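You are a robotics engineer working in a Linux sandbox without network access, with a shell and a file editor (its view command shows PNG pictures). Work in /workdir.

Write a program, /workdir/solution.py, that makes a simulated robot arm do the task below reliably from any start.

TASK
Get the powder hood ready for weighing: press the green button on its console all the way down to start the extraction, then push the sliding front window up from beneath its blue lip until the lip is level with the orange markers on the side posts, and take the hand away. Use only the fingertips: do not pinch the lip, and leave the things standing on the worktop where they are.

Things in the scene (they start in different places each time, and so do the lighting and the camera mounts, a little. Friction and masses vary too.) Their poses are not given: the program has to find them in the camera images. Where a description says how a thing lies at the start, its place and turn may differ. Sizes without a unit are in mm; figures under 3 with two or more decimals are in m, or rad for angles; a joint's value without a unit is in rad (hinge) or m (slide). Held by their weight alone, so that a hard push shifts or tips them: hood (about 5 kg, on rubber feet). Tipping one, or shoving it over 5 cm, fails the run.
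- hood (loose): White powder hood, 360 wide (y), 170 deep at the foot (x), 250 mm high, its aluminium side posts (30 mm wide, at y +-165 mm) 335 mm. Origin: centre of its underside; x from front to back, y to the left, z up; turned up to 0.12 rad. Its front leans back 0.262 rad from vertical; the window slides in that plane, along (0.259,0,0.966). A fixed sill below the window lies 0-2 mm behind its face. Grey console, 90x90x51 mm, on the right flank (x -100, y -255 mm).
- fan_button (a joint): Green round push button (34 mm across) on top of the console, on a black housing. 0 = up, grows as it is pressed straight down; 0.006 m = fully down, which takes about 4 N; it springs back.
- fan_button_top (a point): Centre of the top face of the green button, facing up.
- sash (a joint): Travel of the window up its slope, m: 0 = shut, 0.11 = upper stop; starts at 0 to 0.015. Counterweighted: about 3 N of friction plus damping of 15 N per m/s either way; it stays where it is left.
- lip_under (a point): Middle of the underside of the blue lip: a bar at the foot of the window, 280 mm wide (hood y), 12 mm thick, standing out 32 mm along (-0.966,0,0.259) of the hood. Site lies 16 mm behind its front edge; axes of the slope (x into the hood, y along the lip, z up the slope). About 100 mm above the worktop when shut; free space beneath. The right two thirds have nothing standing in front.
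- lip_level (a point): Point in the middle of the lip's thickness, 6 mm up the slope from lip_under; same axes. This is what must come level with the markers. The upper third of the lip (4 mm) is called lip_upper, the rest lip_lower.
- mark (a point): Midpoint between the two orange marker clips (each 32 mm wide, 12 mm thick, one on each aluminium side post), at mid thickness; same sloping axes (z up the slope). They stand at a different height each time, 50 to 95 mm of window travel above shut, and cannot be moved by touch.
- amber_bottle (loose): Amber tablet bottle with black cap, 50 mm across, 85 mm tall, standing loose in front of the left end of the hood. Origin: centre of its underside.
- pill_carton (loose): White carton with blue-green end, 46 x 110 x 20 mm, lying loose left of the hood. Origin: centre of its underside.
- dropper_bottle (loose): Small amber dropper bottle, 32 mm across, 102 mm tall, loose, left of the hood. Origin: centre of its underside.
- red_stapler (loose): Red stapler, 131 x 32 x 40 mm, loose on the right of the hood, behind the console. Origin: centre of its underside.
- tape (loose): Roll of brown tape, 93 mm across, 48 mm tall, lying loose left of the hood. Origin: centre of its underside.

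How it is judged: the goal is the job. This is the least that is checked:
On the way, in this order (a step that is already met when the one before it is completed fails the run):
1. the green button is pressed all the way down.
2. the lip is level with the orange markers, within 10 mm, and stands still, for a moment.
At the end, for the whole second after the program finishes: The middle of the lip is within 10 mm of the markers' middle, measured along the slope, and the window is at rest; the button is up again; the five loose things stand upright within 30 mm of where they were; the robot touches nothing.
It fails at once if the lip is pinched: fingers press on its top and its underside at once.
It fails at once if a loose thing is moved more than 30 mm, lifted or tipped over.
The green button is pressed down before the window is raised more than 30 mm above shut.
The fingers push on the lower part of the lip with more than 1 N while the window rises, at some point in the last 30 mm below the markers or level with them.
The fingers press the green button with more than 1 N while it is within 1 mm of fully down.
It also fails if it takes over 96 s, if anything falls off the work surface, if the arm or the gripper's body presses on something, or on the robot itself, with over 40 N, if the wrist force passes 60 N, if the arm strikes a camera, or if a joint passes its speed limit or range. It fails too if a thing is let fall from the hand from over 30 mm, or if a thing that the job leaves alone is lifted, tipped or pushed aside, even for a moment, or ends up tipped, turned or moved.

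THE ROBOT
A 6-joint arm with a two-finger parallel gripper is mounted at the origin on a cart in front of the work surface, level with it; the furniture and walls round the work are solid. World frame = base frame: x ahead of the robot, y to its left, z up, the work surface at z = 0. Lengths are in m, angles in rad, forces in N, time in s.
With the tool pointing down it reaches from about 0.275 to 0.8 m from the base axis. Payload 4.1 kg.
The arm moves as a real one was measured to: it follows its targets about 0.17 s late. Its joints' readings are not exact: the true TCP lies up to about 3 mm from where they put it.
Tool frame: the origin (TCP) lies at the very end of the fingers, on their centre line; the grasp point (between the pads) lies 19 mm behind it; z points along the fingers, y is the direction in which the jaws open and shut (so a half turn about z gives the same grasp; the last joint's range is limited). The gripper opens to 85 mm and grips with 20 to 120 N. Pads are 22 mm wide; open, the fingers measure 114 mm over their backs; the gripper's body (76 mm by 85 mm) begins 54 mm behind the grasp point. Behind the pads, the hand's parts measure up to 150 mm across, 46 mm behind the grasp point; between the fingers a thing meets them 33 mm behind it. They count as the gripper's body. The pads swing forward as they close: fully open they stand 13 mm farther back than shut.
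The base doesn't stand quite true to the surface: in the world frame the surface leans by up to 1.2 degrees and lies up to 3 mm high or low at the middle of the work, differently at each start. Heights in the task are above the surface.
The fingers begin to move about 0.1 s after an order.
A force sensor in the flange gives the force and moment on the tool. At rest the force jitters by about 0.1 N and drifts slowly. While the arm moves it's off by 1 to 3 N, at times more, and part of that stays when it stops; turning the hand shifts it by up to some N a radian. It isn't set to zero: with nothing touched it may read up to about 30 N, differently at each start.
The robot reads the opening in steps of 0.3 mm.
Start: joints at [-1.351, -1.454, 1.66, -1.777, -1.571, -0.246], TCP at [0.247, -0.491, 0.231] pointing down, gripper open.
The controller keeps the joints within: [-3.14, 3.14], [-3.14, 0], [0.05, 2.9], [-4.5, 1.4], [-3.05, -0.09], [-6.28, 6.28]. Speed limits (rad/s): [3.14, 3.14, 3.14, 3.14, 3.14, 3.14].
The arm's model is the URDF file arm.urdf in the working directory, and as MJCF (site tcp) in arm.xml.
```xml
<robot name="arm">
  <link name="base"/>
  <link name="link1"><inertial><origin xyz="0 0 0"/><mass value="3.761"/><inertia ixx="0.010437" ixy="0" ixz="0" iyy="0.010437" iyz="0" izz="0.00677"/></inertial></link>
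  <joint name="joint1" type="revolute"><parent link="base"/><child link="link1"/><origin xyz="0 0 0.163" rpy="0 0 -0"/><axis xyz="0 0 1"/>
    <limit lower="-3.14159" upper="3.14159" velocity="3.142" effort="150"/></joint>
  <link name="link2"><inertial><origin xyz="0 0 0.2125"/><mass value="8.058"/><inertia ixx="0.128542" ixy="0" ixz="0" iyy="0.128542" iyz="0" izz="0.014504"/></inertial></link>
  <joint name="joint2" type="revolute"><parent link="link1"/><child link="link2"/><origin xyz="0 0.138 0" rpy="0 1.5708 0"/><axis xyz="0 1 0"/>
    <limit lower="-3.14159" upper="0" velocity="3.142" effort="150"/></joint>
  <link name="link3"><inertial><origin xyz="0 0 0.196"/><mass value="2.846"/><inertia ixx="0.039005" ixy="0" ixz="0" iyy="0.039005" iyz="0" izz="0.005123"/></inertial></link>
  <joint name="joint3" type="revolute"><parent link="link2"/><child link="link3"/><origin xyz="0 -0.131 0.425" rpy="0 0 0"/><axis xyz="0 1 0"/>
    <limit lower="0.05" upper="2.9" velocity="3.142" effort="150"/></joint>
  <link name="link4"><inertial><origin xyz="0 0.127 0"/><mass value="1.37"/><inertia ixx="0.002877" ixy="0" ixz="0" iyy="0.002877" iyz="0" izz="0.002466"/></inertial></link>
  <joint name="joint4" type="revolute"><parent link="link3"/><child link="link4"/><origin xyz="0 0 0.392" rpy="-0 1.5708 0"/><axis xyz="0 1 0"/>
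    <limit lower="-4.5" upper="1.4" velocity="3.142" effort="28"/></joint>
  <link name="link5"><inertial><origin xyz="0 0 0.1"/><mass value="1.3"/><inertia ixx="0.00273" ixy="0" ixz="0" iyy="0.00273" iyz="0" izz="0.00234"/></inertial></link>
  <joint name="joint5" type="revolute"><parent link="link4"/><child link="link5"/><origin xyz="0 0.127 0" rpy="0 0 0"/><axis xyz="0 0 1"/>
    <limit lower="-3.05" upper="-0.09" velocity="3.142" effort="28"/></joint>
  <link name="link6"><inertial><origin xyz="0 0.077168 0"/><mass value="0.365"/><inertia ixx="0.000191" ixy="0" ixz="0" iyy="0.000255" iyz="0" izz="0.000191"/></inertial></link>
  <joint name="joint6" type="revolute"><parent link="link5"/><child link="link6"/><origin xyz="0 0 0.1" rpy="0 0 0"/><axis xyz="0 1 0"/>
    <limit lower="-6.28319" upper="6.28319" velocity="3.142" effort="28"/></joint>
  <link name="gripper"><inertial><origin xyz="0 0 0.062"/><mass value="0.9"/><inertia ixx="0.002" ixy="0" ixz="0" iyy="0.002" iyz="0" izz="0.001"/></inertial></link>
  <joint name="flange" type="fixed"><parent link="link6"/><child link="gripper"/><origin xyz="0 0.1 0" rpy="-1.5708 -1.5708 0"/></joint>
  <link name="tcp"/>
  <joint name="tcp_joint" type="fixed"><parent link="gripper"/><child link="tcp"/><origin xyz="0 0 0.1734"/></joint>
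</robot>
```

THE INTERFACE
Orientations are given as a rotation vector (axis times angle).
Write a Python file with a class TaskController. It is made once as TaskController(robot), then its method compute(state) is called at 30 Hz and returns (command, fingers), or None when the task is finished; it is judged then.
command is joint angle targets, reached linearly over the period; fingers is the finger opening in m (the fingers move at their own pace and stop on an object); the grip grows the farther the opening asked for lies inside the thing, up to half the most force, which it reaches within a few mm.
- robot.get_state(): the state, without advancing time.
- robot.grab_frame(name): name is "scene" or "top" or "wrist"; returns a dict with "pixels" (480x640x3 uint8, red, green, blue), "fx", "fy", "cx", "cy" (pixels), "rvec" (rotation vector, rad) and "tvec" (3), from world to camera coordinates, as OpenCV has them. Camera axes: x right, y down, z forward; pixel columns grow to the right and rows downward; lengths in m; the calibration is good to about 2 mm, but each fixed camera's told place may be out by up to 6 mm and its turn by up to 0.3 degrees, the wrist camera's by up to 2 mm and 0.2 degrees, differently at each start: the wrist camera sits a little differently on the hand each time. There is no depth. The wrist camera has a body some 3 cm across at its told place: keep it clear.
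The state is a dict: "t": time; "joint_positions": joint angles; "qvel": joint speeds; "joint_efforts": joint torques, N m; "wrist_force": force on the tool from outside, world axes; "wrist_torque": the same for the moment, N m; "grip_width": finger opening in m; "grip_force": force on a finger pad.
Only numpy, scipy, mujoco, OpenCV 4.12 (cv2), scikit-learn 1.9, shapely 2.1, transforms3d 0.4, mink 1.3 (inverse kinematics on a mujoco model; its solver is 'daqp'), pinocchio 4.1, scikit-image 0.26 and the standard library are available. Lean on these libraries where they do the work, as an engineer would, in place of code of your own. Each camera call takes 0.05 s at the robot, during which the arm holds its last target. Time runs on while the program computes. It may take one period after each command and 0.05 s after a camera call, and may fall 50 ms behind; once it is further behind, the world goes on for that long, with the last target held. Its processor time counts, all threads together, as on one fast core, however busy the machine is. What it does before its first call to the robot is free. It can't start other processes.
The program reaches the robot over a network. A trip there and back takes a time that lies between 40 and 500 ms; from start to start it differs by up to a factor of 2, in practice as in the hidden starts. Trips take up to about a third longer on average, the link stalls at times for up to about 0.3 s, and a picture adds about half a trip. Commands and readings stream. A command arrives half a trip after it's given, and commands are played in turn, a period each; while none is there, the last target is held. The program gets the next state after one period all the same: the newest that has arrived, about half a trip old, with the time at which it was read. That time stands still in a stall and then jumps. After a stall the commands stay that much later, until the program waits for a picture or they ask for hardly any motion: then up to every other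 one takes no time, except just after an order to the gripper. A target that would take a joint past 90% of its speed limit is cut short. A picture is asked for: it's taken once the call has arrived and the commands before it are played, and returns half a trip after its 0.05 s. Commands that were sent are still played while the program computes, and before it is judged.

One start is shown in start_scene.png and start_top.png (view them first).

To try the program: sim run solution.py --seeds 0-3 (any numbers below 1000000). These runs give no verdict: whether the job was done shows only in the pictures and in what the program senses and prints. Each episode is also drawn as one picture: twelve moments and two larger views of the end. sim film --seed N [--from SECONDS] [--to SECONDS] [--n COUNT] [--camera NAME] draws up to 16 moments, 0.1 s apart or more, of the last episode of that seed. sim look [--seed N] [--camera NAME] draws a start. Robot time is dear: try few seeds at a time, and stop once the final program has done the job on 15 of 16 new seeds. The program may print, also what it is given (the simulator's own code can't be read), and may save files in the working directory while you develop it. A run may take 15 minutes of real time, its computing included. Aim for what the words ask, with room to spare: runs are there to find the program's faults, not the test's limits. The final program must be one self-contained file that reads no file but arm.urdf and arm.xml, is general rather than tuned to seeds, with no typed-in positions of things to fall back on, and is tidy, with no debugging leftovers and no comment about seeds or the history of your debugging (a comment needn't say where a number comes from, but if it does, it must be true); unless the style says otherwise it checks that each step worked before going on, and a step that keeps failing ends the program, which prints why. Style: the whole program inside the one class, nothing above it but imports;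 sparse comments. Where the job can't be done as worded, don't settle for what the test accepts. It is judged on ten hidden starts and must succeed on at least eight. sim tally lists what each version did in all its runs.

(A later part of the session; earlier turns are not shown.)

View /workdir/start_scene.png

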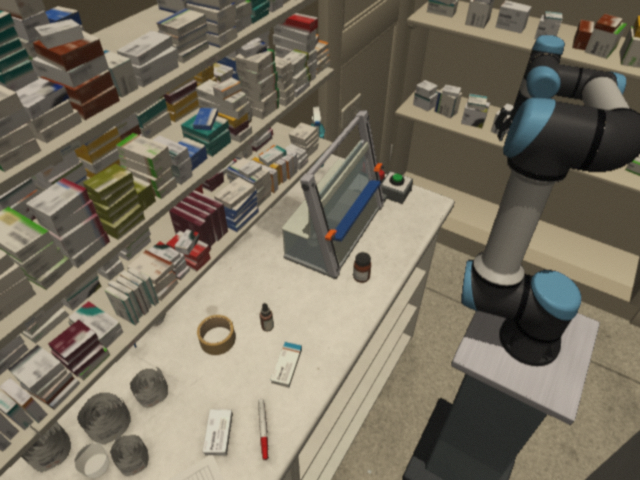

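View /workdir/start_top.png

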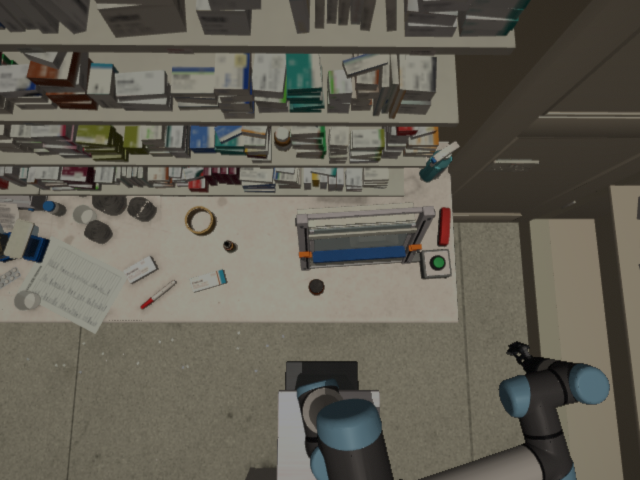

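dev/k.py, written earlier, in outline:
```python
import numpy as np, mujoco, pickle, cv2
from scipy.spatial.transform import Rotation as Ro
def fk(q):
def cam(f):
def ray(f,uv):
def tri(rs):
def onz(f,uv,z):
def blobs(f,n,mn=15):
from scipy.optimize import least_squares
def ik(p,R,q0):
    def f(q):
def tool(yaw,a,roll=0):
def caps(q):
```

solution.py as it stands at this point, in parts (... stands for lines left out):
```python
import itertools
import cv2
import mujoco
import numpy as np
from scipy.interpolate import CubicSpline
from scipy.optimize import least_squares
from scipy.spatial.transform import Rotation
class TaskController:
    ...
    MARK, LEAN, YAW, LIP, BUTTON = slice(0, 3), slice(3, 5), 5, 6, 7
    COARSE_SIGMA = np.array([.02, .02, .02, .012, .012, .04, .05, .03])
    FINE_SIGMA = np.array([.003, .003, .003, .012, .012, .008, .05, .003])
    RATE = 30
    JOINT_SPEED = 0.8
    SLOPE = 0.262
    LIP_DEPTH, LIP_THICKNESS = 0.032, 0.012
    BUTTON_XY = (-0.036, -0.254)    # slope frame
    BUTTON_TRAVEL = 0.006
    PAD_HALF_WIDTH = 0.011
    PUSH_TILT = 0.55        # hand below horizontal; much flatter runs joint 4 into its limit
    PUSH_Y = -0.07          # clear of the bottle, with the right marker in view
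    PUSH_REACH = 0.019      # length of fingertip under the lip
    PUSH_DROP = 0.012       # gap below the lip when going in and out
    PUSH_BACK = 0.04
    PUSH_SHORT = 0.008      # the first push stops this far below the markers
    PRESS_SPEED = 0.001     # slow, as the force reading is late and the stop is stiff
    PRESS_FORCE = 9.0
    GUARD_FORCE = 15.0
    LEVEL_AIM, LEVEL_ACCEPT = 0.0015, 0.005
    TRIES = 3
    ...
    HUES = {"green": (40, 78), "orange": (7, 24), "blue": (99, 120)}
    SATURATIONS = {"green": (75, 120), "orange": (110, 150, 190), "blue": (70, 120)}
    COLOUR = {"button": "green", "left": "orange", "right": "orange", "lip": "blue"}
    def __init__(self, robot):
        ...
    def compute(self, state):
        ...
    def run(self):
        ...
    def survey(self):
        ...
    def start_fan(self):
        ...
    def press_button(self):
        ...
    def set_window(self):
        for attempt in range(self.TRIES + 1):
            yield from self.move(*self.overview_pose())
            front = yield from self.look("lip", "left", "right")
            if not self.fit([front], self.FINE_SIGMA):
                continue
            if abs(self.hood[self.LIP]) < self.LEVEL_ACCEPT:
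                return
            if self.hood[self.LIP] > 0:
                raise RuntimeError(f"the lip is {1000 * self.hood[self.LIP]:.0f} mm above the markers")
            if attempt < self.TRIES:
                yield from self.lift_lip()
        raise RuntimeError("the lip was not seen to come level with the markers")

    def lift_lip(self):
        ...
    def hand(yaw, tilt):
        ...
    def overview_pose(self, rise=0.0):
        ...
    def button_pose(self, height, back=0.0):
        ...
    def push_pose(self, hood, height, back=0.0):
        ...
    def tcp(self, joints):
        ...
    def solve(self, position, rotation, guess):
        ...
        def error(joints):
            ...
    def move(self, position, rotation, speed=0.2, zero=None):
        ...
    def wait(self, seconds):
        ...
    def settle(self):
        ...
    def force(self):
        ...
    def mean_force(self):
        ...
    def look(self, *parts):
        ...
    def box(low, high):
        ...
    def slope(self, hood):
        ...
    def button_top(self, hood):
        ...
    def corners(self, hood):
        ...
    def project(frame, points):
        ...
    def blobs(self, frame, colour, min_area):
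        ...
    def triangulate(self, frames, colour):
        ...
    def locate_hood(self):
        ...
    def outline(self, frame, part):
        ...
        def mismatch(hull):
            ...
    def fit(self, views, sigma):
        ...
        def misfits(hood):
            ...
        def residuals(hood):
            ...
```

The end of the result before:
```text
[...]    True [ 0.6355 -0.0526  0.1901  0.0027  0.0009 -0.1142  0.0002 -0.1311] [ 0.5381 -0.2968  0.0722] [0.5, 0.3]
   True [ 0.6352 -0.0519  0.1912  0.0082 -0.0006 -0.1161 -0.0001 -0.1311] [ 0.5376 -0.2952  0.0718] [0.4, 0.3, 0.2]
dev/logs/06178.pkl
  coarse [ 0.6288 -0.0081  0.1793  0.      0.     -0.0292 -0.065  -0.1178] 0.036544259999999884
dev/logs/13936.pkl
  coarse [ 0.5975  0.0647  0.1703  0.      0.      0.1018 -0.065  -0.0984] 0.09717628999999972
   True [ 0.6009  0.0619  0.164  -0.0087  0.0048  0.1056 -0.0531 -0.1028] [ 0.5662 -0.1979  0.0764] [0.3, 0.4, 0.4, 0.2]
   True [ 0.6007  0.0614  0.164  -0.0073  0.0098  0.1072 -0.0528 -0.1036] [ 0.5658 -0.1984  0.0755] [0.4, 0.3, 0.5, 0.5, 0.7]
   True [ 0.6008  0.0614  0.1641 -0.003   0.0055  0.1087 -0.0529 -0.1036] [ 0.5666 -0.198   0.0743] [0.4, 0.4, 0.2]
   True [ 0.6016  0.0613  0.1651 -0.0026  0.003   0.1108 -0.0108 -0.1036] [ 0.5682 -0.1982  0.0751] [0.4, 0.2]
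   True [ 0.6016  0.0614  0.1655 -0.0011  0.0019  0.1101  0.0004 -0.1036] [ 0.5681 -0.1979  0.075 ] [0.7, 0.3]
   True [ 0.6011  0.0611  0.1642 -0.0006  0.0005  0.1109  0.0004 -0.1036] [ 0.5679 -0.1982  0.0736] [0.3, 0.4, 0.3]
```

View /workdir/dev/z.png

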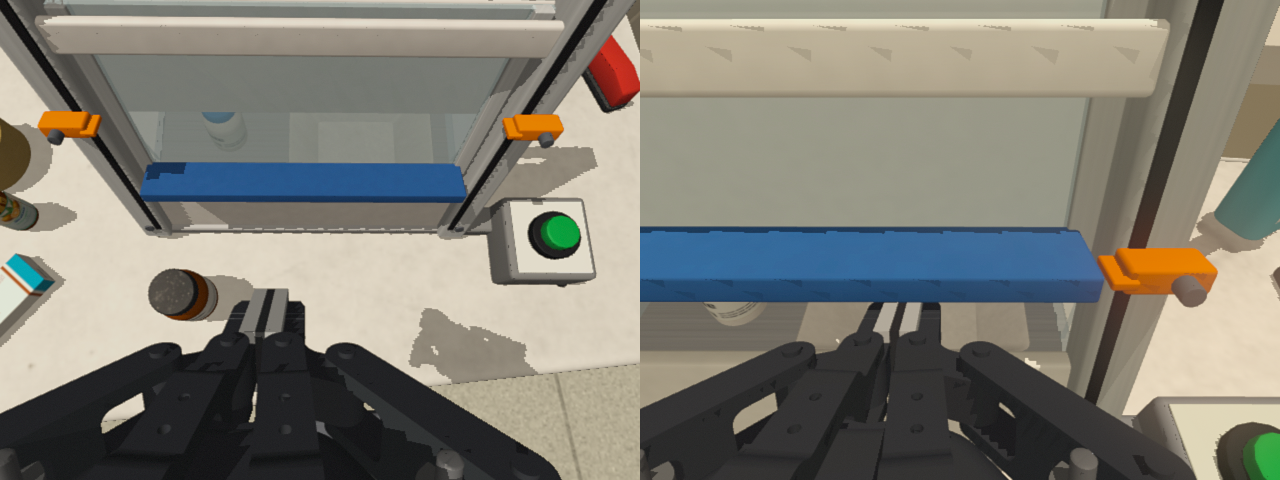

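```bash
cd /workdir; python - <<'E'
s=open('solution.py').read()
a="            yield from self.move(*self.overview_pose())\n"
assert s.count(a)==1
s=s.replace(a,"            yield from self.move(*self.overview_pose(rise=0.015 * attempt))\n")
open('solution.py','w').write(s)
E
cat solution.py
```

```text
import itertools

import cv2
import mujoco
import numpy as np
from scipy.interpolate import CubicSpline
from scipy.optimize import least_squares
from scipy.spatial.transform import Rotation


class TaskController:
    """Presses the hood's fan button, then lifts its window to the markers with shut fingertips.

    The estimate of the hood is one vector: the point of the window's plane midway between the
    markers, the hood's lean and turn, and the heights of the lip and of the button's top in the
    slope frame. That frame has its origin at that point, x into the hood, y left, z up the slope.
    """

    MARK, LEAN, YAW, LIP, BUTTON = slice(0, 3), slice(3, 5), 5, 6, 7
    COARSE_SIGMA = np.array([.02, .02, .02, .012, .012, .04, .05, .03])
    FINE_SIGMA = np.array([.003, .003, .003, .012, .012, .008, .05, .003])

    RATE = 30
    JOINT_SPEED = 0.8
    SLOPE = 0.262
    LIP_DEPTH, LIP_THICKNESS = 0.032, 0.012
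    BUTTON_XY = (-0.036, -0.254)    # slope frame
    BUTTON_TRAVEL = 0.006
    PAD_HALF_WIDTH = 0.011

    PUSH_TILT = 0.55        # hand below horizontal; much flatter runs joint 4 into its limit
    PUSH_Y = -0.07          # clear of the bottle, with the right marker in view
    PUSH_REACH = 0.019      # length of fingertip under the lip
    PUSH_DROP = 0.012       # gap below the lip when going in and out
    PUSH_BACK = 0.04
    PUSH_SHORT = 0.008      # the first push stops this far below the markers
    PRESS_SPEED = 0.001     # slow, as the force reading is late and the stop is stiff
    PRESS_FORCE = 9.0
    GUARD_FORCE = 15.0
    LEVEL_AIM, LEVEL_ACCEPT = 0.0015, 0.005
    TRIES = 3

    # Several saturation floors: low ones survive glare, high ones part a thing from its neighbours.
    HUES = {"green": (40, 78), "orange": (7, 24), "blue": (99, 120)}
    SATURATIONS = {"green": (75, 120), "orange": (110, 150, 190), "blue": (70, 120)}
    COLOUR = {"button": "green", "left": "orange", "right": "orange", "lip": "blue"}

    def __init__(self, robot):
        self.model = mujoco.MjModel.from_xml_path("arm.xml")
        self.data = mujoco.MjData(self.model)
        self.robot = robot
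        self.state = self.target = self.hood = None
        self.script = self.run()

        # Visible outlines: slope frame, except the button's, which is about its top.
        marker = np.vstack([self.box((-.0270, .1512, -.0054), (-.0127, .1816, .0054)),
                            self.box((-.0296, .1448, -.0016), (-.0124, .1550, .0016))])
        turn = np.linspace(0, 2 * np.pi, 24, endpoint=False)
        self.directions = np.c_[np.cos(turn), np.sin(turn)]
        self.shapes = {
            "left": marker,
            "right": marker * [1, -1, 1],
            "lip": self.box((-.0320, -.1394, -.0053), (.0016, .1394, .0053)),
            "button": np.array([[*(.017 * d), z] for d in self.directions for z in (0, -.0075)])}

    def compute(self, state):
        self.state = state
        if self.target is None:
            self.target = np.array(state["joint_positions"])
        try:
            next(self.script)
        except StopIteration:
            return None
        except RuntimeError as error:
            print(f"Stopped: {error}")
            return None
        return self.target, 0.0

    # ---- the job

    def run(self):
        self.locate_hood()
        yield from self.survey()
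        yield from self.start_fan()
        yield from self.set_window()
        print(f"Done: fan started, lip {1000 * self.hood[self.LIP]:+.1f} mm from the markers.")

    def survey(self):
        for attempt in range(self.TRIES):
            yield from self.move(*self.overview_pose(rise=0.03 * attempt))
            front = yield from self.look("lip", "left", "right", "button")
            if not self.fit([front], self.COARSE_SIGMA):
                continue
            yield from self.move(*self.button_pose(0.15, back=0.06))
            yield from self.move(*self.button_pose(0.10))
            above = yield from self.look("button")
            if self.fit([front, above], self.COARSE_SIGMA):
                return
            yield from self.move(*self.button_pose(0.15, back=0.06))
        raise RuntimeError("the wrist camera cannot make out the lip, markers and button")

    def start_fan(self):
        for _ in range(self.TRIES):
            pressed = yield from self.press_button()
            yield from self.move(*self.button_pose(0.10))
            if pressed:
                yield from self.move(*self.button_pose(0.15, back=0.06))
                return
            above = yield from self.look("button")
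            self.fit([above], self.FINE_SIGMA)
        raise RuntimeError("the button's hard stop was not felt")

    def press_button(self):
        """Creeps down until the force is well above the spring's; True if that was at the stop."""
        height = 0.006
        yield from self.move(*self.button_pose(height + 0.02))
        yield from self.move(*self.button_pose(height), speed=0.03)
        yield from self.settle()
        zero = yield from self.mean_force()
        while height > -self.BUTTON_TRAVEL - 0.008 and self.force()[2] - zero[2] < self.PRESS_FORCE:
            height -= self.PRESS_SPEED / self.RATE
            self.target = self.solve(*self.button_pose(height), self.target)
            yield
        yield from self.wait(0.8)
        load = (yield from self.mean_force())[2] - zero[2]
        depth = self.button_top(self.hood)[2] - self.tcp(self.state["joint_positions"])[0][2]
        print(f"Button: {load:.1f} N at {1000 * depth:.1f} mm below its top.")
        yield from self.move(*self.button_pose(0.01), speed=0.03)
        return load > 0.9 * self.PRESS_FORCE and abs(depth - self.BUTTON_TRAVEL) < 0.006

    def set_window(self):
        for attempt in range(self.TRIES + 1):
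            yield from self.move(*self.overview_pose(rise=0.015 * attempt))
            front = yield from self.look("lip", "left", "right")
            if not self.fit([front], self.FINE_SIGMA):
                continue
            if abs(self.hood[self.LIP]) < self.LEVEL_ACCEPT:
                return
            if self.hood[self.LIP] > 0:
                raise RuntimeError(f"the lip is {1000 * self.hood[self.LIP]:.0f} mm above the markers")
            if attempt < self.TRIES:
                yield from self.lift_lip()
        raise RuntimeError("the lip was not seen to come level with the markers")

    def lift_lip(self):
        """Pushes to just short of the markers, then closes the gap that the wrist camera sees."""
        hood = self.hood.copy()
        height = hood[self.LIP] - self.PUSH_DROP
        yield from self.move(*self.push_pose(hood, height, self.PUSH_BACK))
        yield from self.settle()
        zero = yield from self.mean_force()
        if not (yield from self.move(*self.push_pose(hood, height), speed=0.03, zero=zero)):
            return
        goal = -self.PUSH_SHORT
        for _ in range(4):
            if not (yield from self.move(*self.push_pose(hood, goal), speed=0.03, zero=zero)):
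                break
            height = self.hood[self.LIP] = goal
            close = yield from self.look("lip", "right")
            if not self.fit([close], self.FINE_SIGMA):
                break
            lip = self.hood[self.LIP]
            print(f"Lip: {1000 * lip:+.1f} mm from the markers.")
            carried = abs(lip - height) < 0.012
            if lip > -self.LEVEL_AIM or not carried:
                break
            goal = height - lip
        height -= self.PUSH_DROP
        yield from self.move(*self.push_pose(hood, height), speed=0.04)
        yield from self.move(*self.push_pose(hood, height, self.PUSH_BACK), speed=0.06)

    # ---- hand poses

    @staticmethod
    def hand(yaw, tilt):
        """Fingers `tilt` below horizontal on heading `yaw`, jaws level, camera on top."""
        return Rotation.from_euler("ZYZ", [yaw, np.pi / 2 + tilt, np.pi])

    def overview_pose(self, rise=0.0):
        offset = Rotation.from_euler("z", self.hood[self.YAW]).apply([-0.15, 0.01, 0.09 + rise])
        return self.hood[self.MARK] + offset, self.hand(self.hood[self.YAW], 1.05)

    def button_pose(self, height, back=0.0):
        offset = Rotation.from_euler("z", self.hood[self.YAW]).apply([-back, 0, height])
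        return self.button_top(self.hood) + offset, self.hand(self.hood[self.YAW] - 1.2, np.pi / 2)

    def push_pose(self, hood, height, back=0.0):
        """The pose in which the upper sides of the pads carry the lip at `height` on the slope."""
        edge = [-self.LIP_DEPTH - back, self.PUSH_Y, height - self.LIP_THICKNESS / 2]
        hand = self.hand(hood[self.YAW], self.PUSH_TILT)
        tip = hand.apply([-self.PAD_HALF_WIDTH, 0, self.PUSH_REACH])
        return hood[self.MARK] + self.slope(hood).apply(edge) + tip, hand

    # ---- motion

    def tcp(self, joints):
        self.data.qpos[:] = joints
        mujoco.mj_kinematics(self.model, self.data)
        site = self.data.site("tcp")
        return site.xpos.copy(), site.xmat.reshape(3, 3).copy()

    def solve(self, position, rotation, guess):
        matrix = rotation.as_matrix()

        def error(joints):
            p, r = self.tcp(joints)
            return np.r_[p - position, 0.2 * (r - matrix).ravel()]

        result = least_squares(error, guess, method="lm")
        low, high = self.model.jnt_range.T
        if result.cost > 1e-7 or np.any(result.x < low) or np.any(result.x > high):
            raise RuntimeError(f"the hand cannot reach {np.round(position, 3)}")
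        return result.x

    def move(self, position, rotation, speed=0.2, zero=None):
        """Straight move. Given the unloaded force `zero`, it backs up on a hard push: False."""
        start, matrix = self.tcp(self.target)
        facing = Rotation.from_matrix(matrix)
        turn = (rotation * facing.inv()).as_rotvec()
        fractions = np.linspace(0, 1, 9)
        knots = [self.target]
        for s in fractions[1:]:
            knots.append(self.solve(start + s * (position - start),
                                    Rotation.from_rotvec(s * turn) * facing, knots[-1]))
        joint_travel = np.abs(np.diff(knots, axis=0)).max(axis=1).sum()
        seconds = max(np.linalg.norm(position - start) / speed, joint_travel / self.JOINT_SPEED, 0.4)
        u = np.linspace(0, 1, int(seconds * self.RATE) + 1)
        path = CubicSpline(fractions, knots)(u * u * (3 - 2 * u))
        for joints in path:
            if zero is not None and np.linalg.norm(self.force() - zero) > self.GUARD_FORCE:
                print("Unexpected resistance: backing up.")
                yield from self.move(start, facing, speed=0.1)
                return False
            self.target = joints
            yield
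        return True

    def wait(self, seconds):
        for _ in range(round(seconds * self.RATE)):
            yield

    def settle(self):
        for _ in range(3 * self.RATE):
            yield
            offset = np.abs(self.state["joint_positions"] - self.target).max()
            if offset < 0.002 and np.abs(self.state["qvel"]).max() < 0.01:
                return
        raise RuntimeError("the arm does not reach its target")

    def force(self):
        return np.asarray(self.state["wrist_force"])

    def mean_force(self):
        samples = []
        for _ in range(6):
            yield
            samples.append(self.force())
        return np.mean(samples, axis=0)

    # ---- vision

    def look(self, *parts):
        yield from self.wait(0.5)
        return self.robot.grab_frame("wrist"), parts

    @staticmethod
    def box(low, high):
        return np.array(list(itertools.product(*zip(low, high))))

    def slope(self, hood):
        lean = Rotation.from_rotvec([*hood[self.LEAN], 0])
        return lean * Rotation.from_euler("ZY", [hood[self.YAW], self.SLOPE])

    def button_top(self, hood):
        return hood[self.MARK] + self.slope(hood).apply([*self.BUTTON_XY, hood[self.BUTTON]])

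    def corners(self, hood):
        axes = self.slope(hood).as_matrix()
        parts = {name: hood[self.MARK] + self.shapes[name] @ axes.T for name in ("left", "right", "lip")}
        parts["lip"] += hood[self.LIP] * axes[:, 2]
        parts["button"] = self.button_top(hood) + self.shapes["button"]
        return parts

    @staticmethod
    def project(frame, points):
        local = points @ cv2.Rodrigues(np.array(frame["rvec"]))[0].T + frame["tvec"]
        depth = np.maximum(local[:, 2:], 0.01)
        return local[:, :2] / depth * [frame["fx"], frame["fy"]] + [frame["cx"], frame["cy"]]

    def blobs(self, frame, colour, min_area):
        """Pixel coordinates of each patch of the colour, at each saturation floor."""
        hsv = cv2.cvtColor(frame["pixels"], cv2.COLOR_RGB2HSV)
        low, high = self.HUES[colour]
        patches = []
        for saturation in self.SATURATIONS[colour]:
            mask = cv2.inRange(hsv, (low, saturation, 40), (high, 255, 255))
            mask = cv2.morphologyEx(mask, cv2.MORPH_OPEN, np.ones((3, 3), np.uint8))
            _, labels, stats, _ = cv2.connectedComponentsWithStats(mask)
            patches += [np.argwhere(labels[y:y + h, x:x + w] == i)[:, ::-1] + [x, y]
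                        for i, (x, y, w, h, area) in enumerate(stats) if i and area >= min_area]
        return patches

    def triangulate(self, frames, colour):
        """Points just above the worktop at which patches of the colour in two frames agree."""
        rays = []
        for frame in frames:
            to_world = Rotation.from_rotvec(frame["rvec"]).inv()
            origin = -to_world.apply(frame["tvec"])
            rays.append([])
            for blob in self.blobs(frame, colour, 15):
                u, v = (blob.mean(axis=0) - [frame["cx"], frame["cy"]]) / [frame["fx"], frame["fy"]]
                d = to_world.apply([u, v, 1])
                rays[-1].append((origin, np.eye(3) - np.outer(d, d) / (d @ d)))
        points = []
        for (a, across_a), (b, across_b) in itertools.product(*rays):
            point = np.linalg.solve(across_a + across_b, across_a @ a + across_b @ b)
            if np.linalg.norm(across_a @ (point - a)) < 0.015 and 0 < point[2] < 0.27:
                points.append(point)
        return points

    def locate_hood(self):
        """First estimate from the fixed cameras: the two markers and button that match the hood."""
        for _ in range(self.TRIES):
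            frames = [self.robot.grab_frame(name) for name in ("top", "scene")]
            markers, buttons = self.triangulate(frames, "orange"), self.triangulate(frames, "green")
            best = 0.06
            for (left, right), button in itertools.product(itertools.permutations(markers, 2), buttons):
                span, middle = left - right, (left + right) / 2
                yaw = np.arctan2(-span[0], span[1])
                heading = Rotation.from_euler("z", yaw)
                offset = heading.inv().apply(button - middle)
                misfit = np.linalg.norm([np.linalg.norm(span) - 0.33, span[2],
                                         offset[0] + 0.045, offset[1] + 0.255])
                if abs(yaw) < 0.4 and misfit < best:
                    best = misfit
                    mark = middle + heading.apply([0.02, 0, -0.005])
                    self.hood = np.r_[mark, 0, 0, yaw, -0.065, offset[2]]
            if self.hood is not None:
                return
        raise RuntimeError("the fixed cameras do not show the hood's markers and button")

    def outline(self, frame, part):
        """Extent of the patch most like the part, in each direction not cut off by the border."""
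        height, width = frame["pixels"].shape[:2]
        expected = np.clip(self.project(frame, self.corners(self.hood)[part]), 0, [width, height])
        hulls = [cv2.convexHull(patch.astype(np.int32))[:, 0]
                 for patch in self.blobs(frame, self.COLOUR[part], 150)]
        if not hulls:
            return None

        def mismatch(hull):
            excess = (hull @ self.directions.T).max(axis=0) - (expected @ self.directions.T).max(axis=0)
            shift = 2 * excess @ self.directions / len(excess)
            return np.abs(excess - self.directions @ shift).mean() + 0.1 * np.linalg.norm(shift)

        hull = min(hulls, key=mismatch)
        extent = hull @ self.directions.T
        on_border = np.any((hull < 2) | (hull > [width - 3, height - 3]), axis=1)
        whole = ~np.any(on_border[:, None] & (extent > extent.max(axis=0) - 3), axis=0)
        if whole.sum() < 8:
            return None
        return self.directions[whole], extent.max(axis=0)[whole] + 0.4

    def fit(self, views, sigma):
        """Fits the hood's outlines to wrist pictures; keeps the result and says True if it fits."""
        seen = [(frame, part, self.outline(frame, part)) for frame, parts in views for part in parts]
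        if any(outline is None for _, _, outline in seen):
            return False
        prior = self.hood.copy()
        prior[self.LEAN] = 0

        def misfits(hood):
            corners = self.corners(hood)
            return [(self.project(frame, corners[part]) @ directions.T).max(axis=0) - extent
                    for frame, part, (directions, extent) in seen]

        def residuals(hood):
            pixels = np.concatenate(misfits(hood))
            softened = 0.5 * pixels / (1 + pixels ** 2) ** 0.25
            return np.r_[softened, (hood - prior) / sigma]

        result = least_squares(residuals, prior, x_scale=sigma, max_nfev=40)
        if max(np.median(np.abs(pixels)) for pixels in misfits(result.x)) > 4:
            return False
        self.hood = result.x
        return True
```

```bash
cd /workdir; cat > dev/sweep.py <<'E'
import sys,os,itertools; sys.path.insert(0,'/workdir'); os.chdir('/workdir')
from dev.k import *
from solution import TaskController as T
W=[]
for x,y,yaw,z in itertools.product((.56,.68),(-.1,.11),(-.13,.13),(.15,.205)):
    c=T(None); c.target=np.array([-1.351,-1.454,1.66,-1.777,-1.571,-.246]); lip=(.098-z)/.966
    c.hood=h=np.array([x,y,z,0,0,yaw,lip,(.06-z)/.966]); Q=[]
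    try:
        for p in (c.overview_pose(),c.button_pose(.15,.06),c.button_pose(.1),c.button_pose(-.014),c.button_pose(.1),c.button_pose(.15,.06),c.overview_pose(),c.push_pose(h,lip-.012,.04),c.push_pose(h,lip-.012),c.push_pose(h,0),c.push_pose(h,-.012,.04),c.overview_pose(.045)):
            for _ in c.move(*p): Q.append(c.target)
    except RuntimeError as e: print(x,y,yaw,z,e); continue
    Q=np.array(Q); W.append(np.r_[min(clear(q)[0] for q in Q[::5]),abs(np.diff(Q,axis=0)).max()*30,Q.min(0),Q.max(0)])
W=np.array(W); print('clear',W[:,0].min(),'speed',W[:,1].max(),W[:,2:8].min(0),W[:,8:].max(0))
E
python dev/sweep.py && sim run solution.py --seeds 100-103
```

```text
clear 0.026 speed 1.4501609888503708 [-1.351  -2.2215  1.1148 -4.3592 -1.6752 -1.0493] [ 0.081  -0.8648  2.8012 -1.6905 -0.6215  0.882 ]
seed 100: ran (44.6 s)
  peaks (forces smoothed over 0.04 s; joint_speed as a share of its limit): {'wrist_N': 18.05, 'joint_speed': 0.4}
  printed:
    Button: 16.0 N at 6.0 mm below its top.
    Lip: -10.9 mm from the markers.
    Lip: +0.2 mm from the markers.
    Done: fan started, lip +0.0 mm from the markers.
seed 101: ran (43.53 s, 0.06 s of it while the program computed)
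  peaks (forces smoothed over 0.04 s; joint_speed as a share of its limit): {'wrist_N': 14.53, 'joint_speed': 0.41}
  printed:
    Button: 13.7 N at 6.7 mm below its top.
    Lip: -10.0 mm from the markers.
    Lip: -0.4 mm from the markers.
    Done: fan started, lip -0.1 mm from the markers.
seed 102: ran (42.27 s)
  peaks (forces smoothed over 0.04 s; joint_speed as a share of its limit): {'wrist_N': 18.63, 'joint_speed': 0.41}
  printed:
    Button: 16.7 N at 3.7 mm below its top.
    Lip: -9.5 mm from the markers.
    Lip: +0.1 mm from the markers.
    Done: fan started, lip -0.3 mm from the markers.
seed 103: ran (43.13 s, 0.07 s of it while the program computed)
  peaks (forces smoothed over 0.04 s; joint_speed as a share of its limit): {'wrist_N': 18.35, 'joint_speed': 0.43}
  printed:
    Button: 16.2 N at 5.5 mm below its top.
    Lip: -10.5 mm from the markers.
    Lip: -0.1 mm from the markers.
    Done: fan started, lip -0.3 mm from the markers.
seed 100 drawn, picture: /workdir/pics/film_17_100.png
seed 101 drawn, picture: /workdir/pics/film_17_101.png
seed 102 drawn, picture: /workdir/pics/film_17_102.png
seed 103 drawn, picture: /workdir/pics/film_17_103.png
4 run
```

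```bash
cd /workdir; sim run solution.py --seeds 104-109
```

View /workdir/pics/film_17_102.png

```text
seed 104: ran (44.81 s, 0.08 s of it while the program computed)
  peaks (forces smoothed over 0.04 s; joint_speed as a share of its limit): {'wrist_N': 16.75, 'joint_speed': 0.4}
  printed:
    Button: 14.8 N at 7.1 mm below its top.
    Lip: -10.2 mm from the markers.
    Lip: +0.1 mm from the markers.
    Done: fan started, lip -0.1 mm from the markers.
seed 105: ran (45.0 s)
  peaks (forces smoothed over 0.04 s; joint_speed as a share of its limit): {'wrist_N': 18.02, 'joint_speed': 0.4}
  printed:
    Button: 16.0 N at 6.8 mm below its top.
    Lip: -8.7 mm from the markers.
    Lip: -0.1 mm from the markers.
    Done: fan started, lip -0.3 mm from the markers.
seed 106: ran (41.39 s, 0.05 s of it while the program computed)
  peaks (forces smoothed over 0.04 s; joint_speed as a share of its limit): {'wrist_N': 17.29, 'joint_speed': 0.41}
  printed:
    Button: 15.4 N at 4.5 mm below its top.
    Lip: -8.7 mm from the markers.
    Lip: -0.2 mm from the markers.
    Done: fan started, lip -0.5 mm from the markers.
seed 107: ran (41.23 s)
  peaks (forces smoothed over 0.04 s; joint_speed as a share of its limit): {'wrist_N': 17.13, 'joint_speed': 0.41}
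  printed:
    Button: 15.5 N at 4.3 mm below its top.
    Lip: -10.0 mm from the markers.
    Lip: -0.0 mm from the markers.
    Done: fan started, lip -0.2 mm from the markers.
seed 108: ran (41.68 s)
  peaks (forces smoothed over 0.04 s; joint_speed as a share of its limit): {'wrist_N': 17.56, 'joint_speed': 0.41}
  printed:
    Button: 15.8 N at 4.3 mm below its top.
    Lip: -11.1 mm from the markers.
    Lip: -0.1 mm from the markers.
    Done: fan started, lip -0.0 mm from the markers.
seed 109: ran (44.83 s, 0.07 s of it while the program computed)
  peaks (forces smoothed over 0.04 s; joint_speed as a share of its limit): {'wrist_N': 18.16, 'joint_speed': 0.41}
  printed:
    Button: 16.7 N at 6.4 mm below its top.
    Lip: -9.4 mm from the markers.
    Lip: -0.1 mm from the markers.
    Done: fan started, lip +0.2 mm from the markers.
seed 104 drawn, picture: /workdir/pics/film_23_104.png
seed 105 drawn, picture: /workdir/pics/film_23_105.png
seed 106 drawn, picture: /workdir/pics/film_23_106.png
seed 107 drawn, picture: /workdir/pics/film_23_107.png
seed 108 drawn, picture: /workdir/pics/film_23_108.png
seed 109 drawn, picture: /workdir/pics/film_23_109.png
6 run
```

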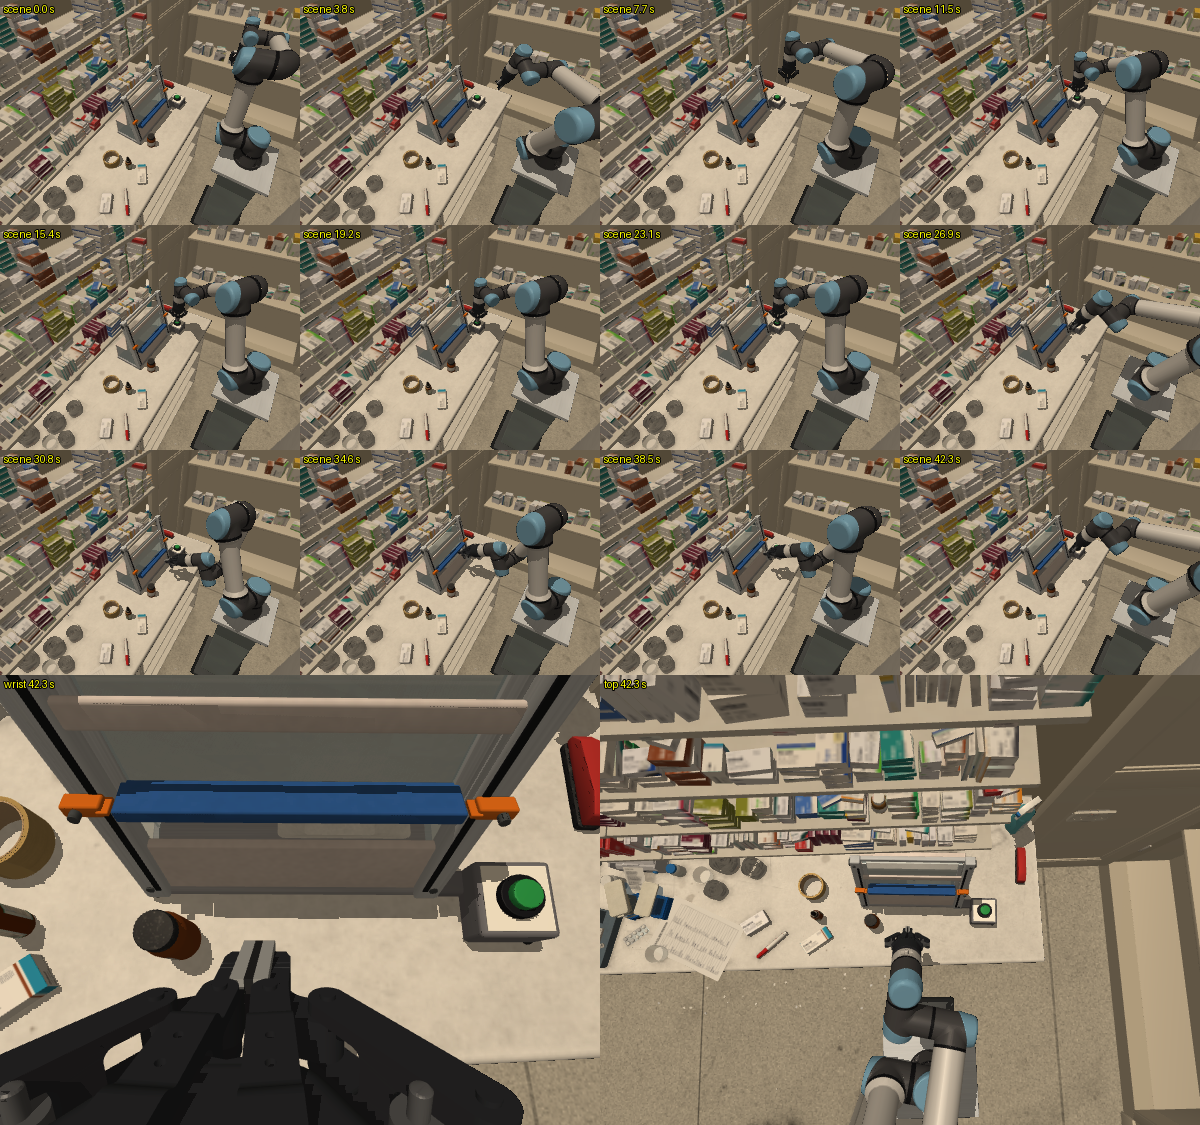

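```bash
cd /workdir; sim run solution.py --seeds 110-115; sim tally solution.py; python - <<'E'
import cv2,glob,numpy as np
T=[]
for s in range(100,116):
    im=cv2.imread(glob.glob(f'/workdir/pics/film_*_{s}.png')[0])
    a=im[50:215,70:235]; b=im[500:665,970:1135]
    t=np.hstack([cv2.resize(np.vstack([a,b]),(150,300)),im[720:1020,:600]]); cv2.putText(t,str(s),(155,290),0,.7,(0,255,255),2); T.append(t)
for k in (0,1): cv2.imwrite(f'/workdir/dev/end{k}.png',np.vstack([np.hstack(T[i:i+2]) for i in range(8*k,8*k+8,2)]))
E
```

View /workdir/dev/end0.png

View /workdir/dev/end1.png

```text
seed 110: ran (42.48 s)
  peaks (forces smoothed over 0.04 s; joint_speed as a share of its limit): {'wrist_N': 15.23, 'joint_speed': 0.41}
  printed:
    Button: 13.9 N at 6.3 mm below its top.
    Lip: -10.0 mm from the markers.
    Lip: -0.2 mm from the markers.
    Done: fan started, lip -0.0 mm from the markers.
seed 111: ran (41.7 s, 0.08 s of it while the program computed)
  peaks (forces smoothed over 0.04 s; joint_speed as a share of its limit): {'wrist_N': 16.58, 'joint_speed': 0.41}
  printed:
    Button: 14.5 N at 5.7 mm below its top.
    Lip: -9.7 mm from the markers.
    Lip: +0.2 mm from the markers.
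    Done: fan started, lip -0.7 mm from the markers.
seed 112: ran (43.87 s, 0.07 s of it while the program computed)
  peaks (forces smoothed over 0.04 s; joint_speed as a share of its limit): {'wrist_N': 16.57, 'joint_speed': 0.42}
  printed:
    Button: 15.2 N at 6.6 mm below its top.
    Lip: -9.0 mm from the markers.
    Lip: -0.2 mm from the markers.
    Done: fan started, lip +0.1 mm from the markers.
seed 113: ran (44.26 s)
  peaks (forces smoothed over 0.04 s; joint_speed as a share of its limit): {'wrist_N': 18.03, 'joint_speed': 0.41}
  printed:
    Button: 15.9 N at 5.3 mm below its top.
    Lip: -8.2 mm from the markers.
    Lip: +0.1 mm from the markers.
    Done: fan started, lip +0.0 mm from the markers.
seed 114: ran (41.55 s, 0.05 s of it while the program computed)
  peaks (forces smoothed over 0.04 s; joint_speed as a share of its limit): {'wrist_N': 15.41, 'joint_speed': 0.4}
  printed:
    Button: 13.9 N at 4.3 mm below its top.
    Lip: -11.3 mm from the markers.
    Lip: -0.0 mm from the markers.
    Done: fan started, lip +0.3 mm from the markers.
seed 115: ran (39.16 s)
  peaks (forces smoothed over 0.04 s; joint_speed as a share of its limit): {'wrist_N': 16.38, 'joint_speed': 0.42}
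  printed:
    Button: 14.8 N at 2.6 mm below its top.
    Lip: -9.8 mm from the markers.
    Lip: +0.1 mm from the markers.
    Done: fan started, lip +0.2 mm from the markers.
seed 110 drawn, picture: /workdir/pics/film_29_110.png
seed 111 drawn, picture: /workdir/pics/film_29_111.png
seed 112 drawn, picture: /workdir/pics/film_29_112.png
seed 113 drawn, picture: /workdir/pics/film_29_113.png
seed 114 drawn, picture: /workdir/pics/film_29_114.png
seed 115 drawn, picture: /workdir/pics/film_29_115.png
6 run
version 1, dev/probe.py: 3 runs, on seeds 0-2; peak wrist force 0 N, highest fall 0 mm, largest shift of a thing to be left alone 0 mm
version 2, dev/views.py: 1 runs, on seeds 0; peak wrist force 2 N, highest fall 0 mm, largest shift of a thing to be left alone 0 mm
version 3, dev/logged.py: 1 runs, on seeds 0; peak wrist force 17 N, highest fall 0 mm, largest shift of a thing to be left alone 0 mm
version 4, dev/logged.py: 4 runs, on seeds 1-4; peak wrist force 16 N, highest fall 0 mm, largest shift of a thing to be left alone 0 mm
version 5, dev/logged.py: 4 runs, on seeds 1,5-7; peak wrist force 16 N, highest fall 0 mm, largest shift of a thing to be left alone 0 mm
version 6, solution.py as it stands: 16 runs, on seeds 100-115; peak wrist force 19 N, highest fall 0 mm, largest shift of a thing to be left alone 0 mm
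```

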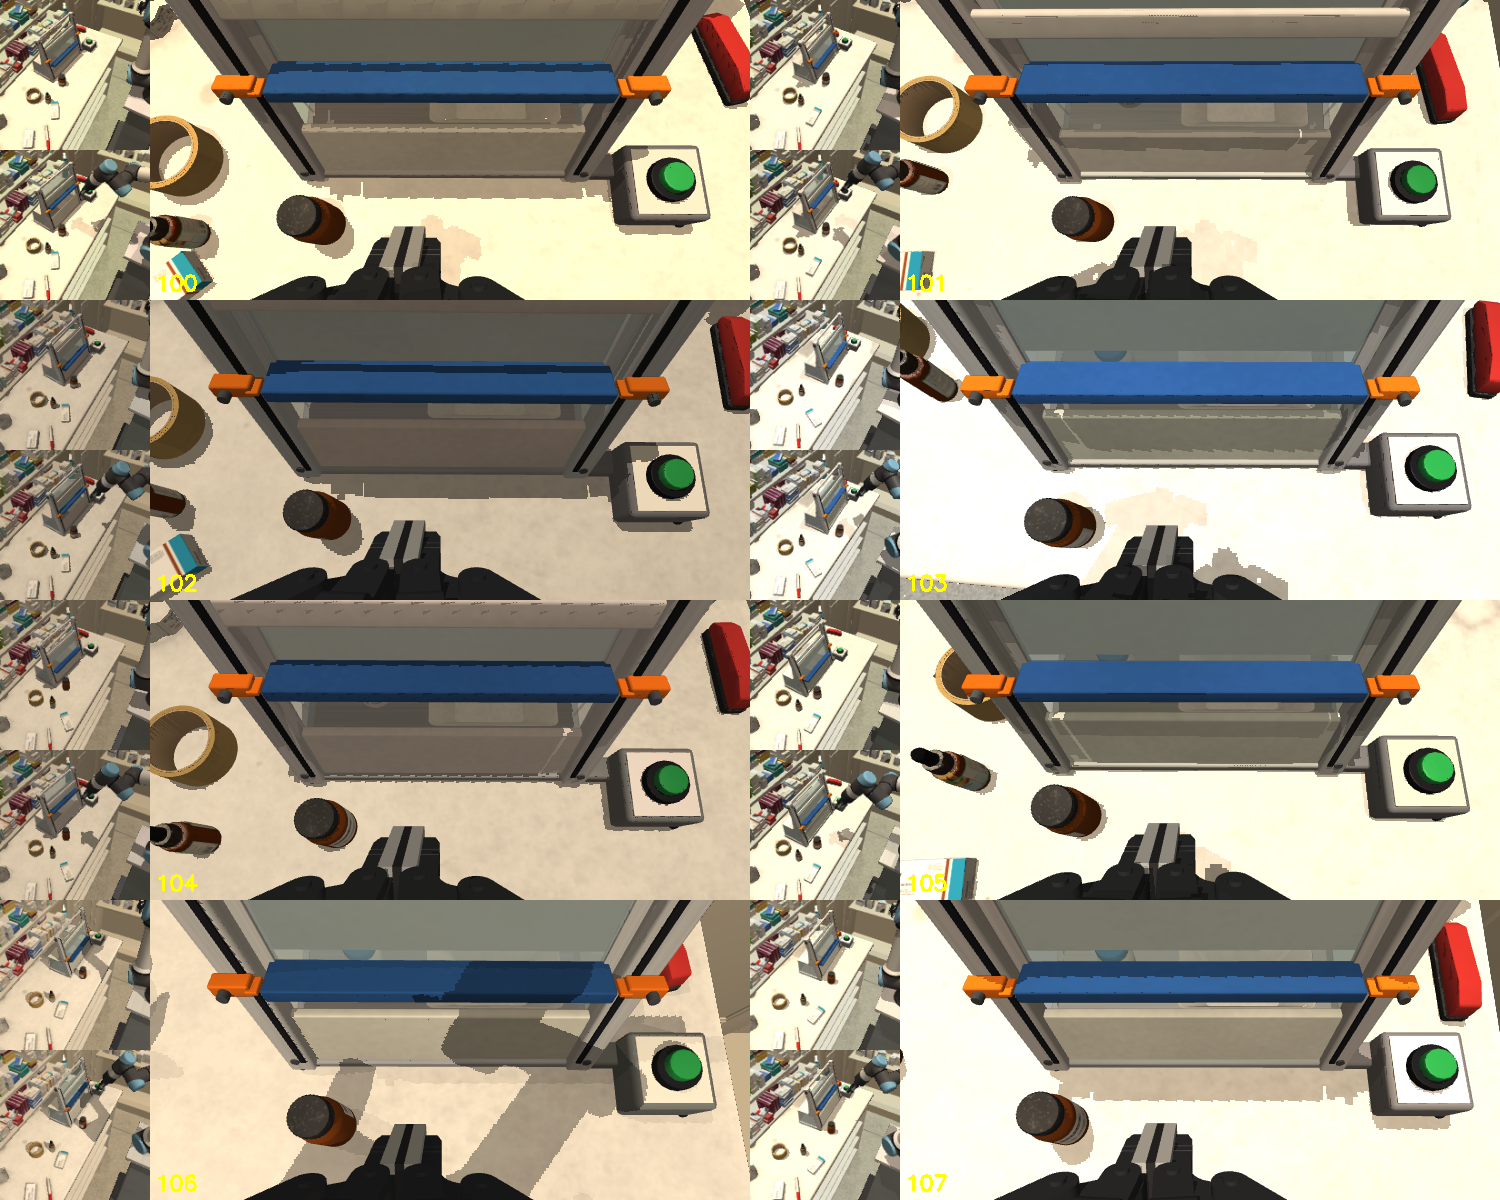

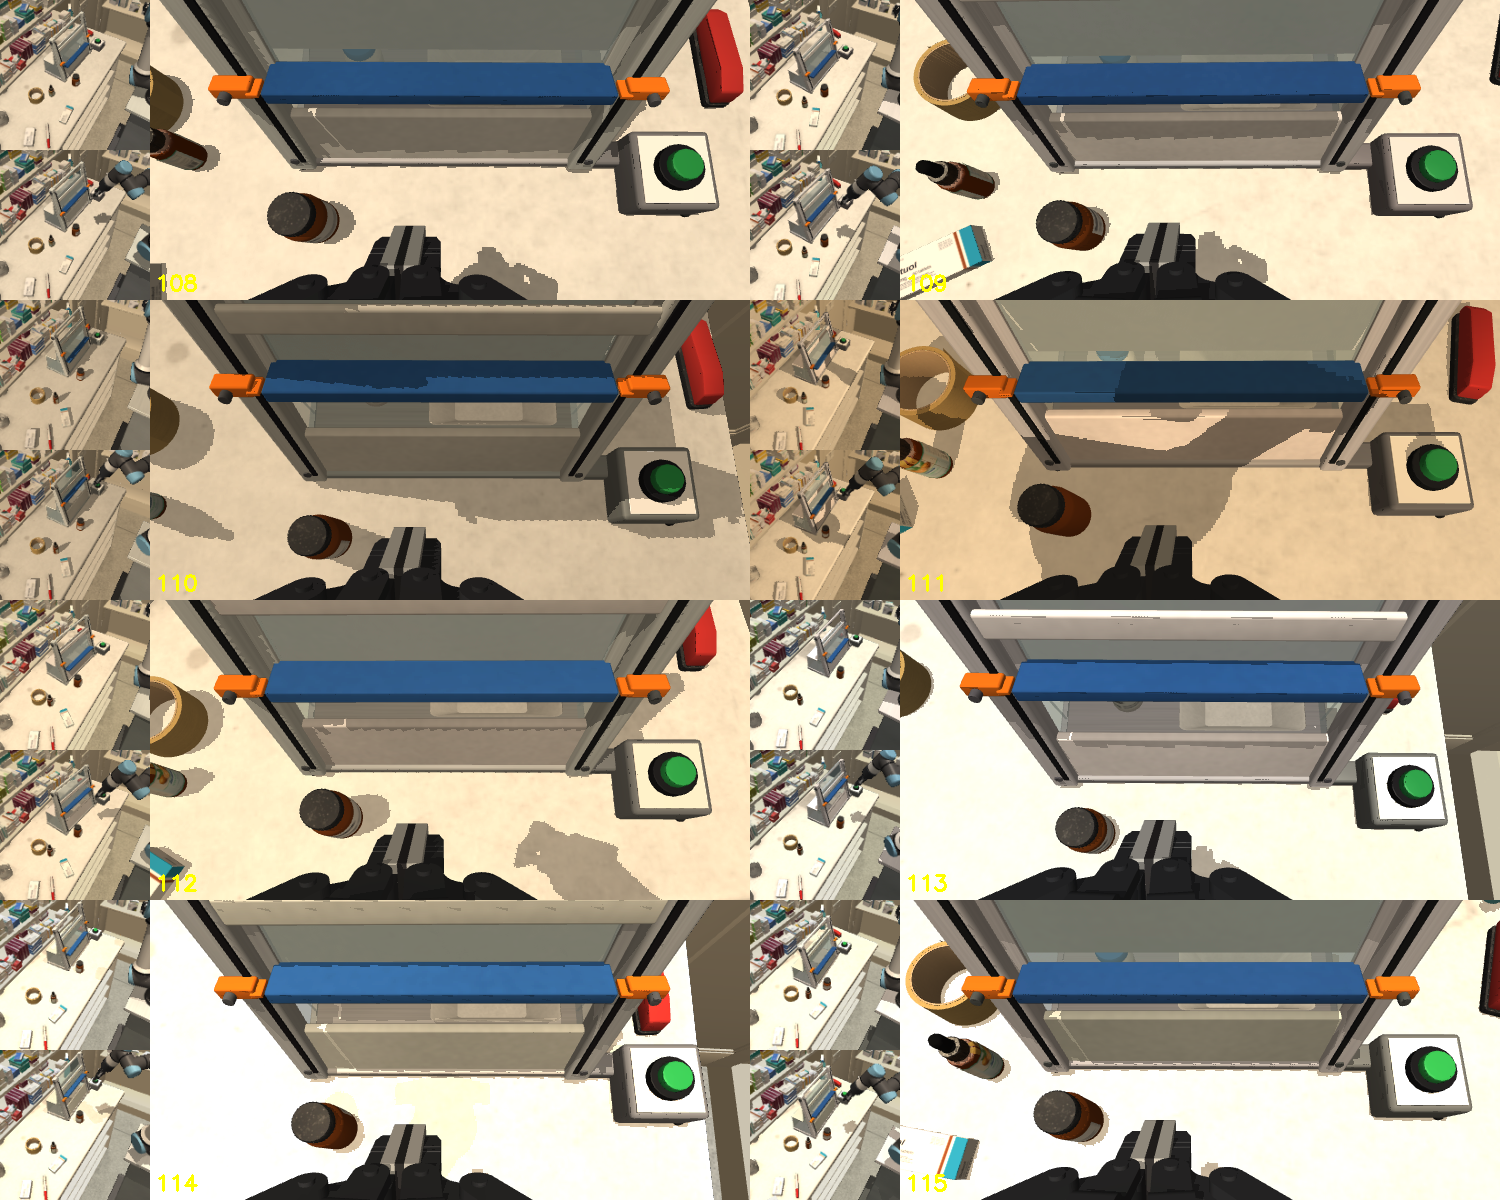

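```bash
cd /workdir/dev; python - <<'E'
from k import *
import glob
for fn in sorted(glob.glob('logs/*.pkl')):
    fr,log,fits=pickle.load(open(fn,'rb'))
    if len(log)<600: continue
    z=np.array([fk(s['joint_positions'])[0][2] for s,q in log]); F=np.array([s['wrist_force'][2] for s,q in log]); zc=np.array([fk(q)[0][2] for s,q in log])
    i=np.where(abs(np.diff(zc)+.001/30)<2e-6)[0]; i=np.arange(i[i>i.max()-500].min(),i.max()+25)
    f=np.convolve(F[i]-F[i[:15]].mean(),np.ones(3)/3,'same'); a=np.where(f<.6)[0].max(); b=np.argmax(f>6)
    print(fn,'travel from touch to stop %.1f mm, spring just before stop %.1f N'%(1000*(z[i[a]]-z[i[b]]),f[b-12]))
E
rm -rf /workdir/__pycache__
```

```text
logs/00461.pkl travel from touch to stop 6.2 mm, spring just before stop 3.4 N
logs/01760.pkl travel from touch to stop 6.2 mm, spring just before stop 3.5 N
logs/02706.pkl travel from touch to stop 6.1 mm, spring just before stop 3.8 N
logs/03313.pkl travel from touch to stop 6.2 mm, spring just before stop 3.6 N
logs/05592.pkl travel from touch to stop 6.3 mm, spring just before stop 4.1 N
logs/06167.pkl travel from touch to stop 6.2 mm, spring just before stop 3.8 N
logs/13936.pkl travel from touch to stop 6.2 mm, spring just before stop 3.8 N
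```

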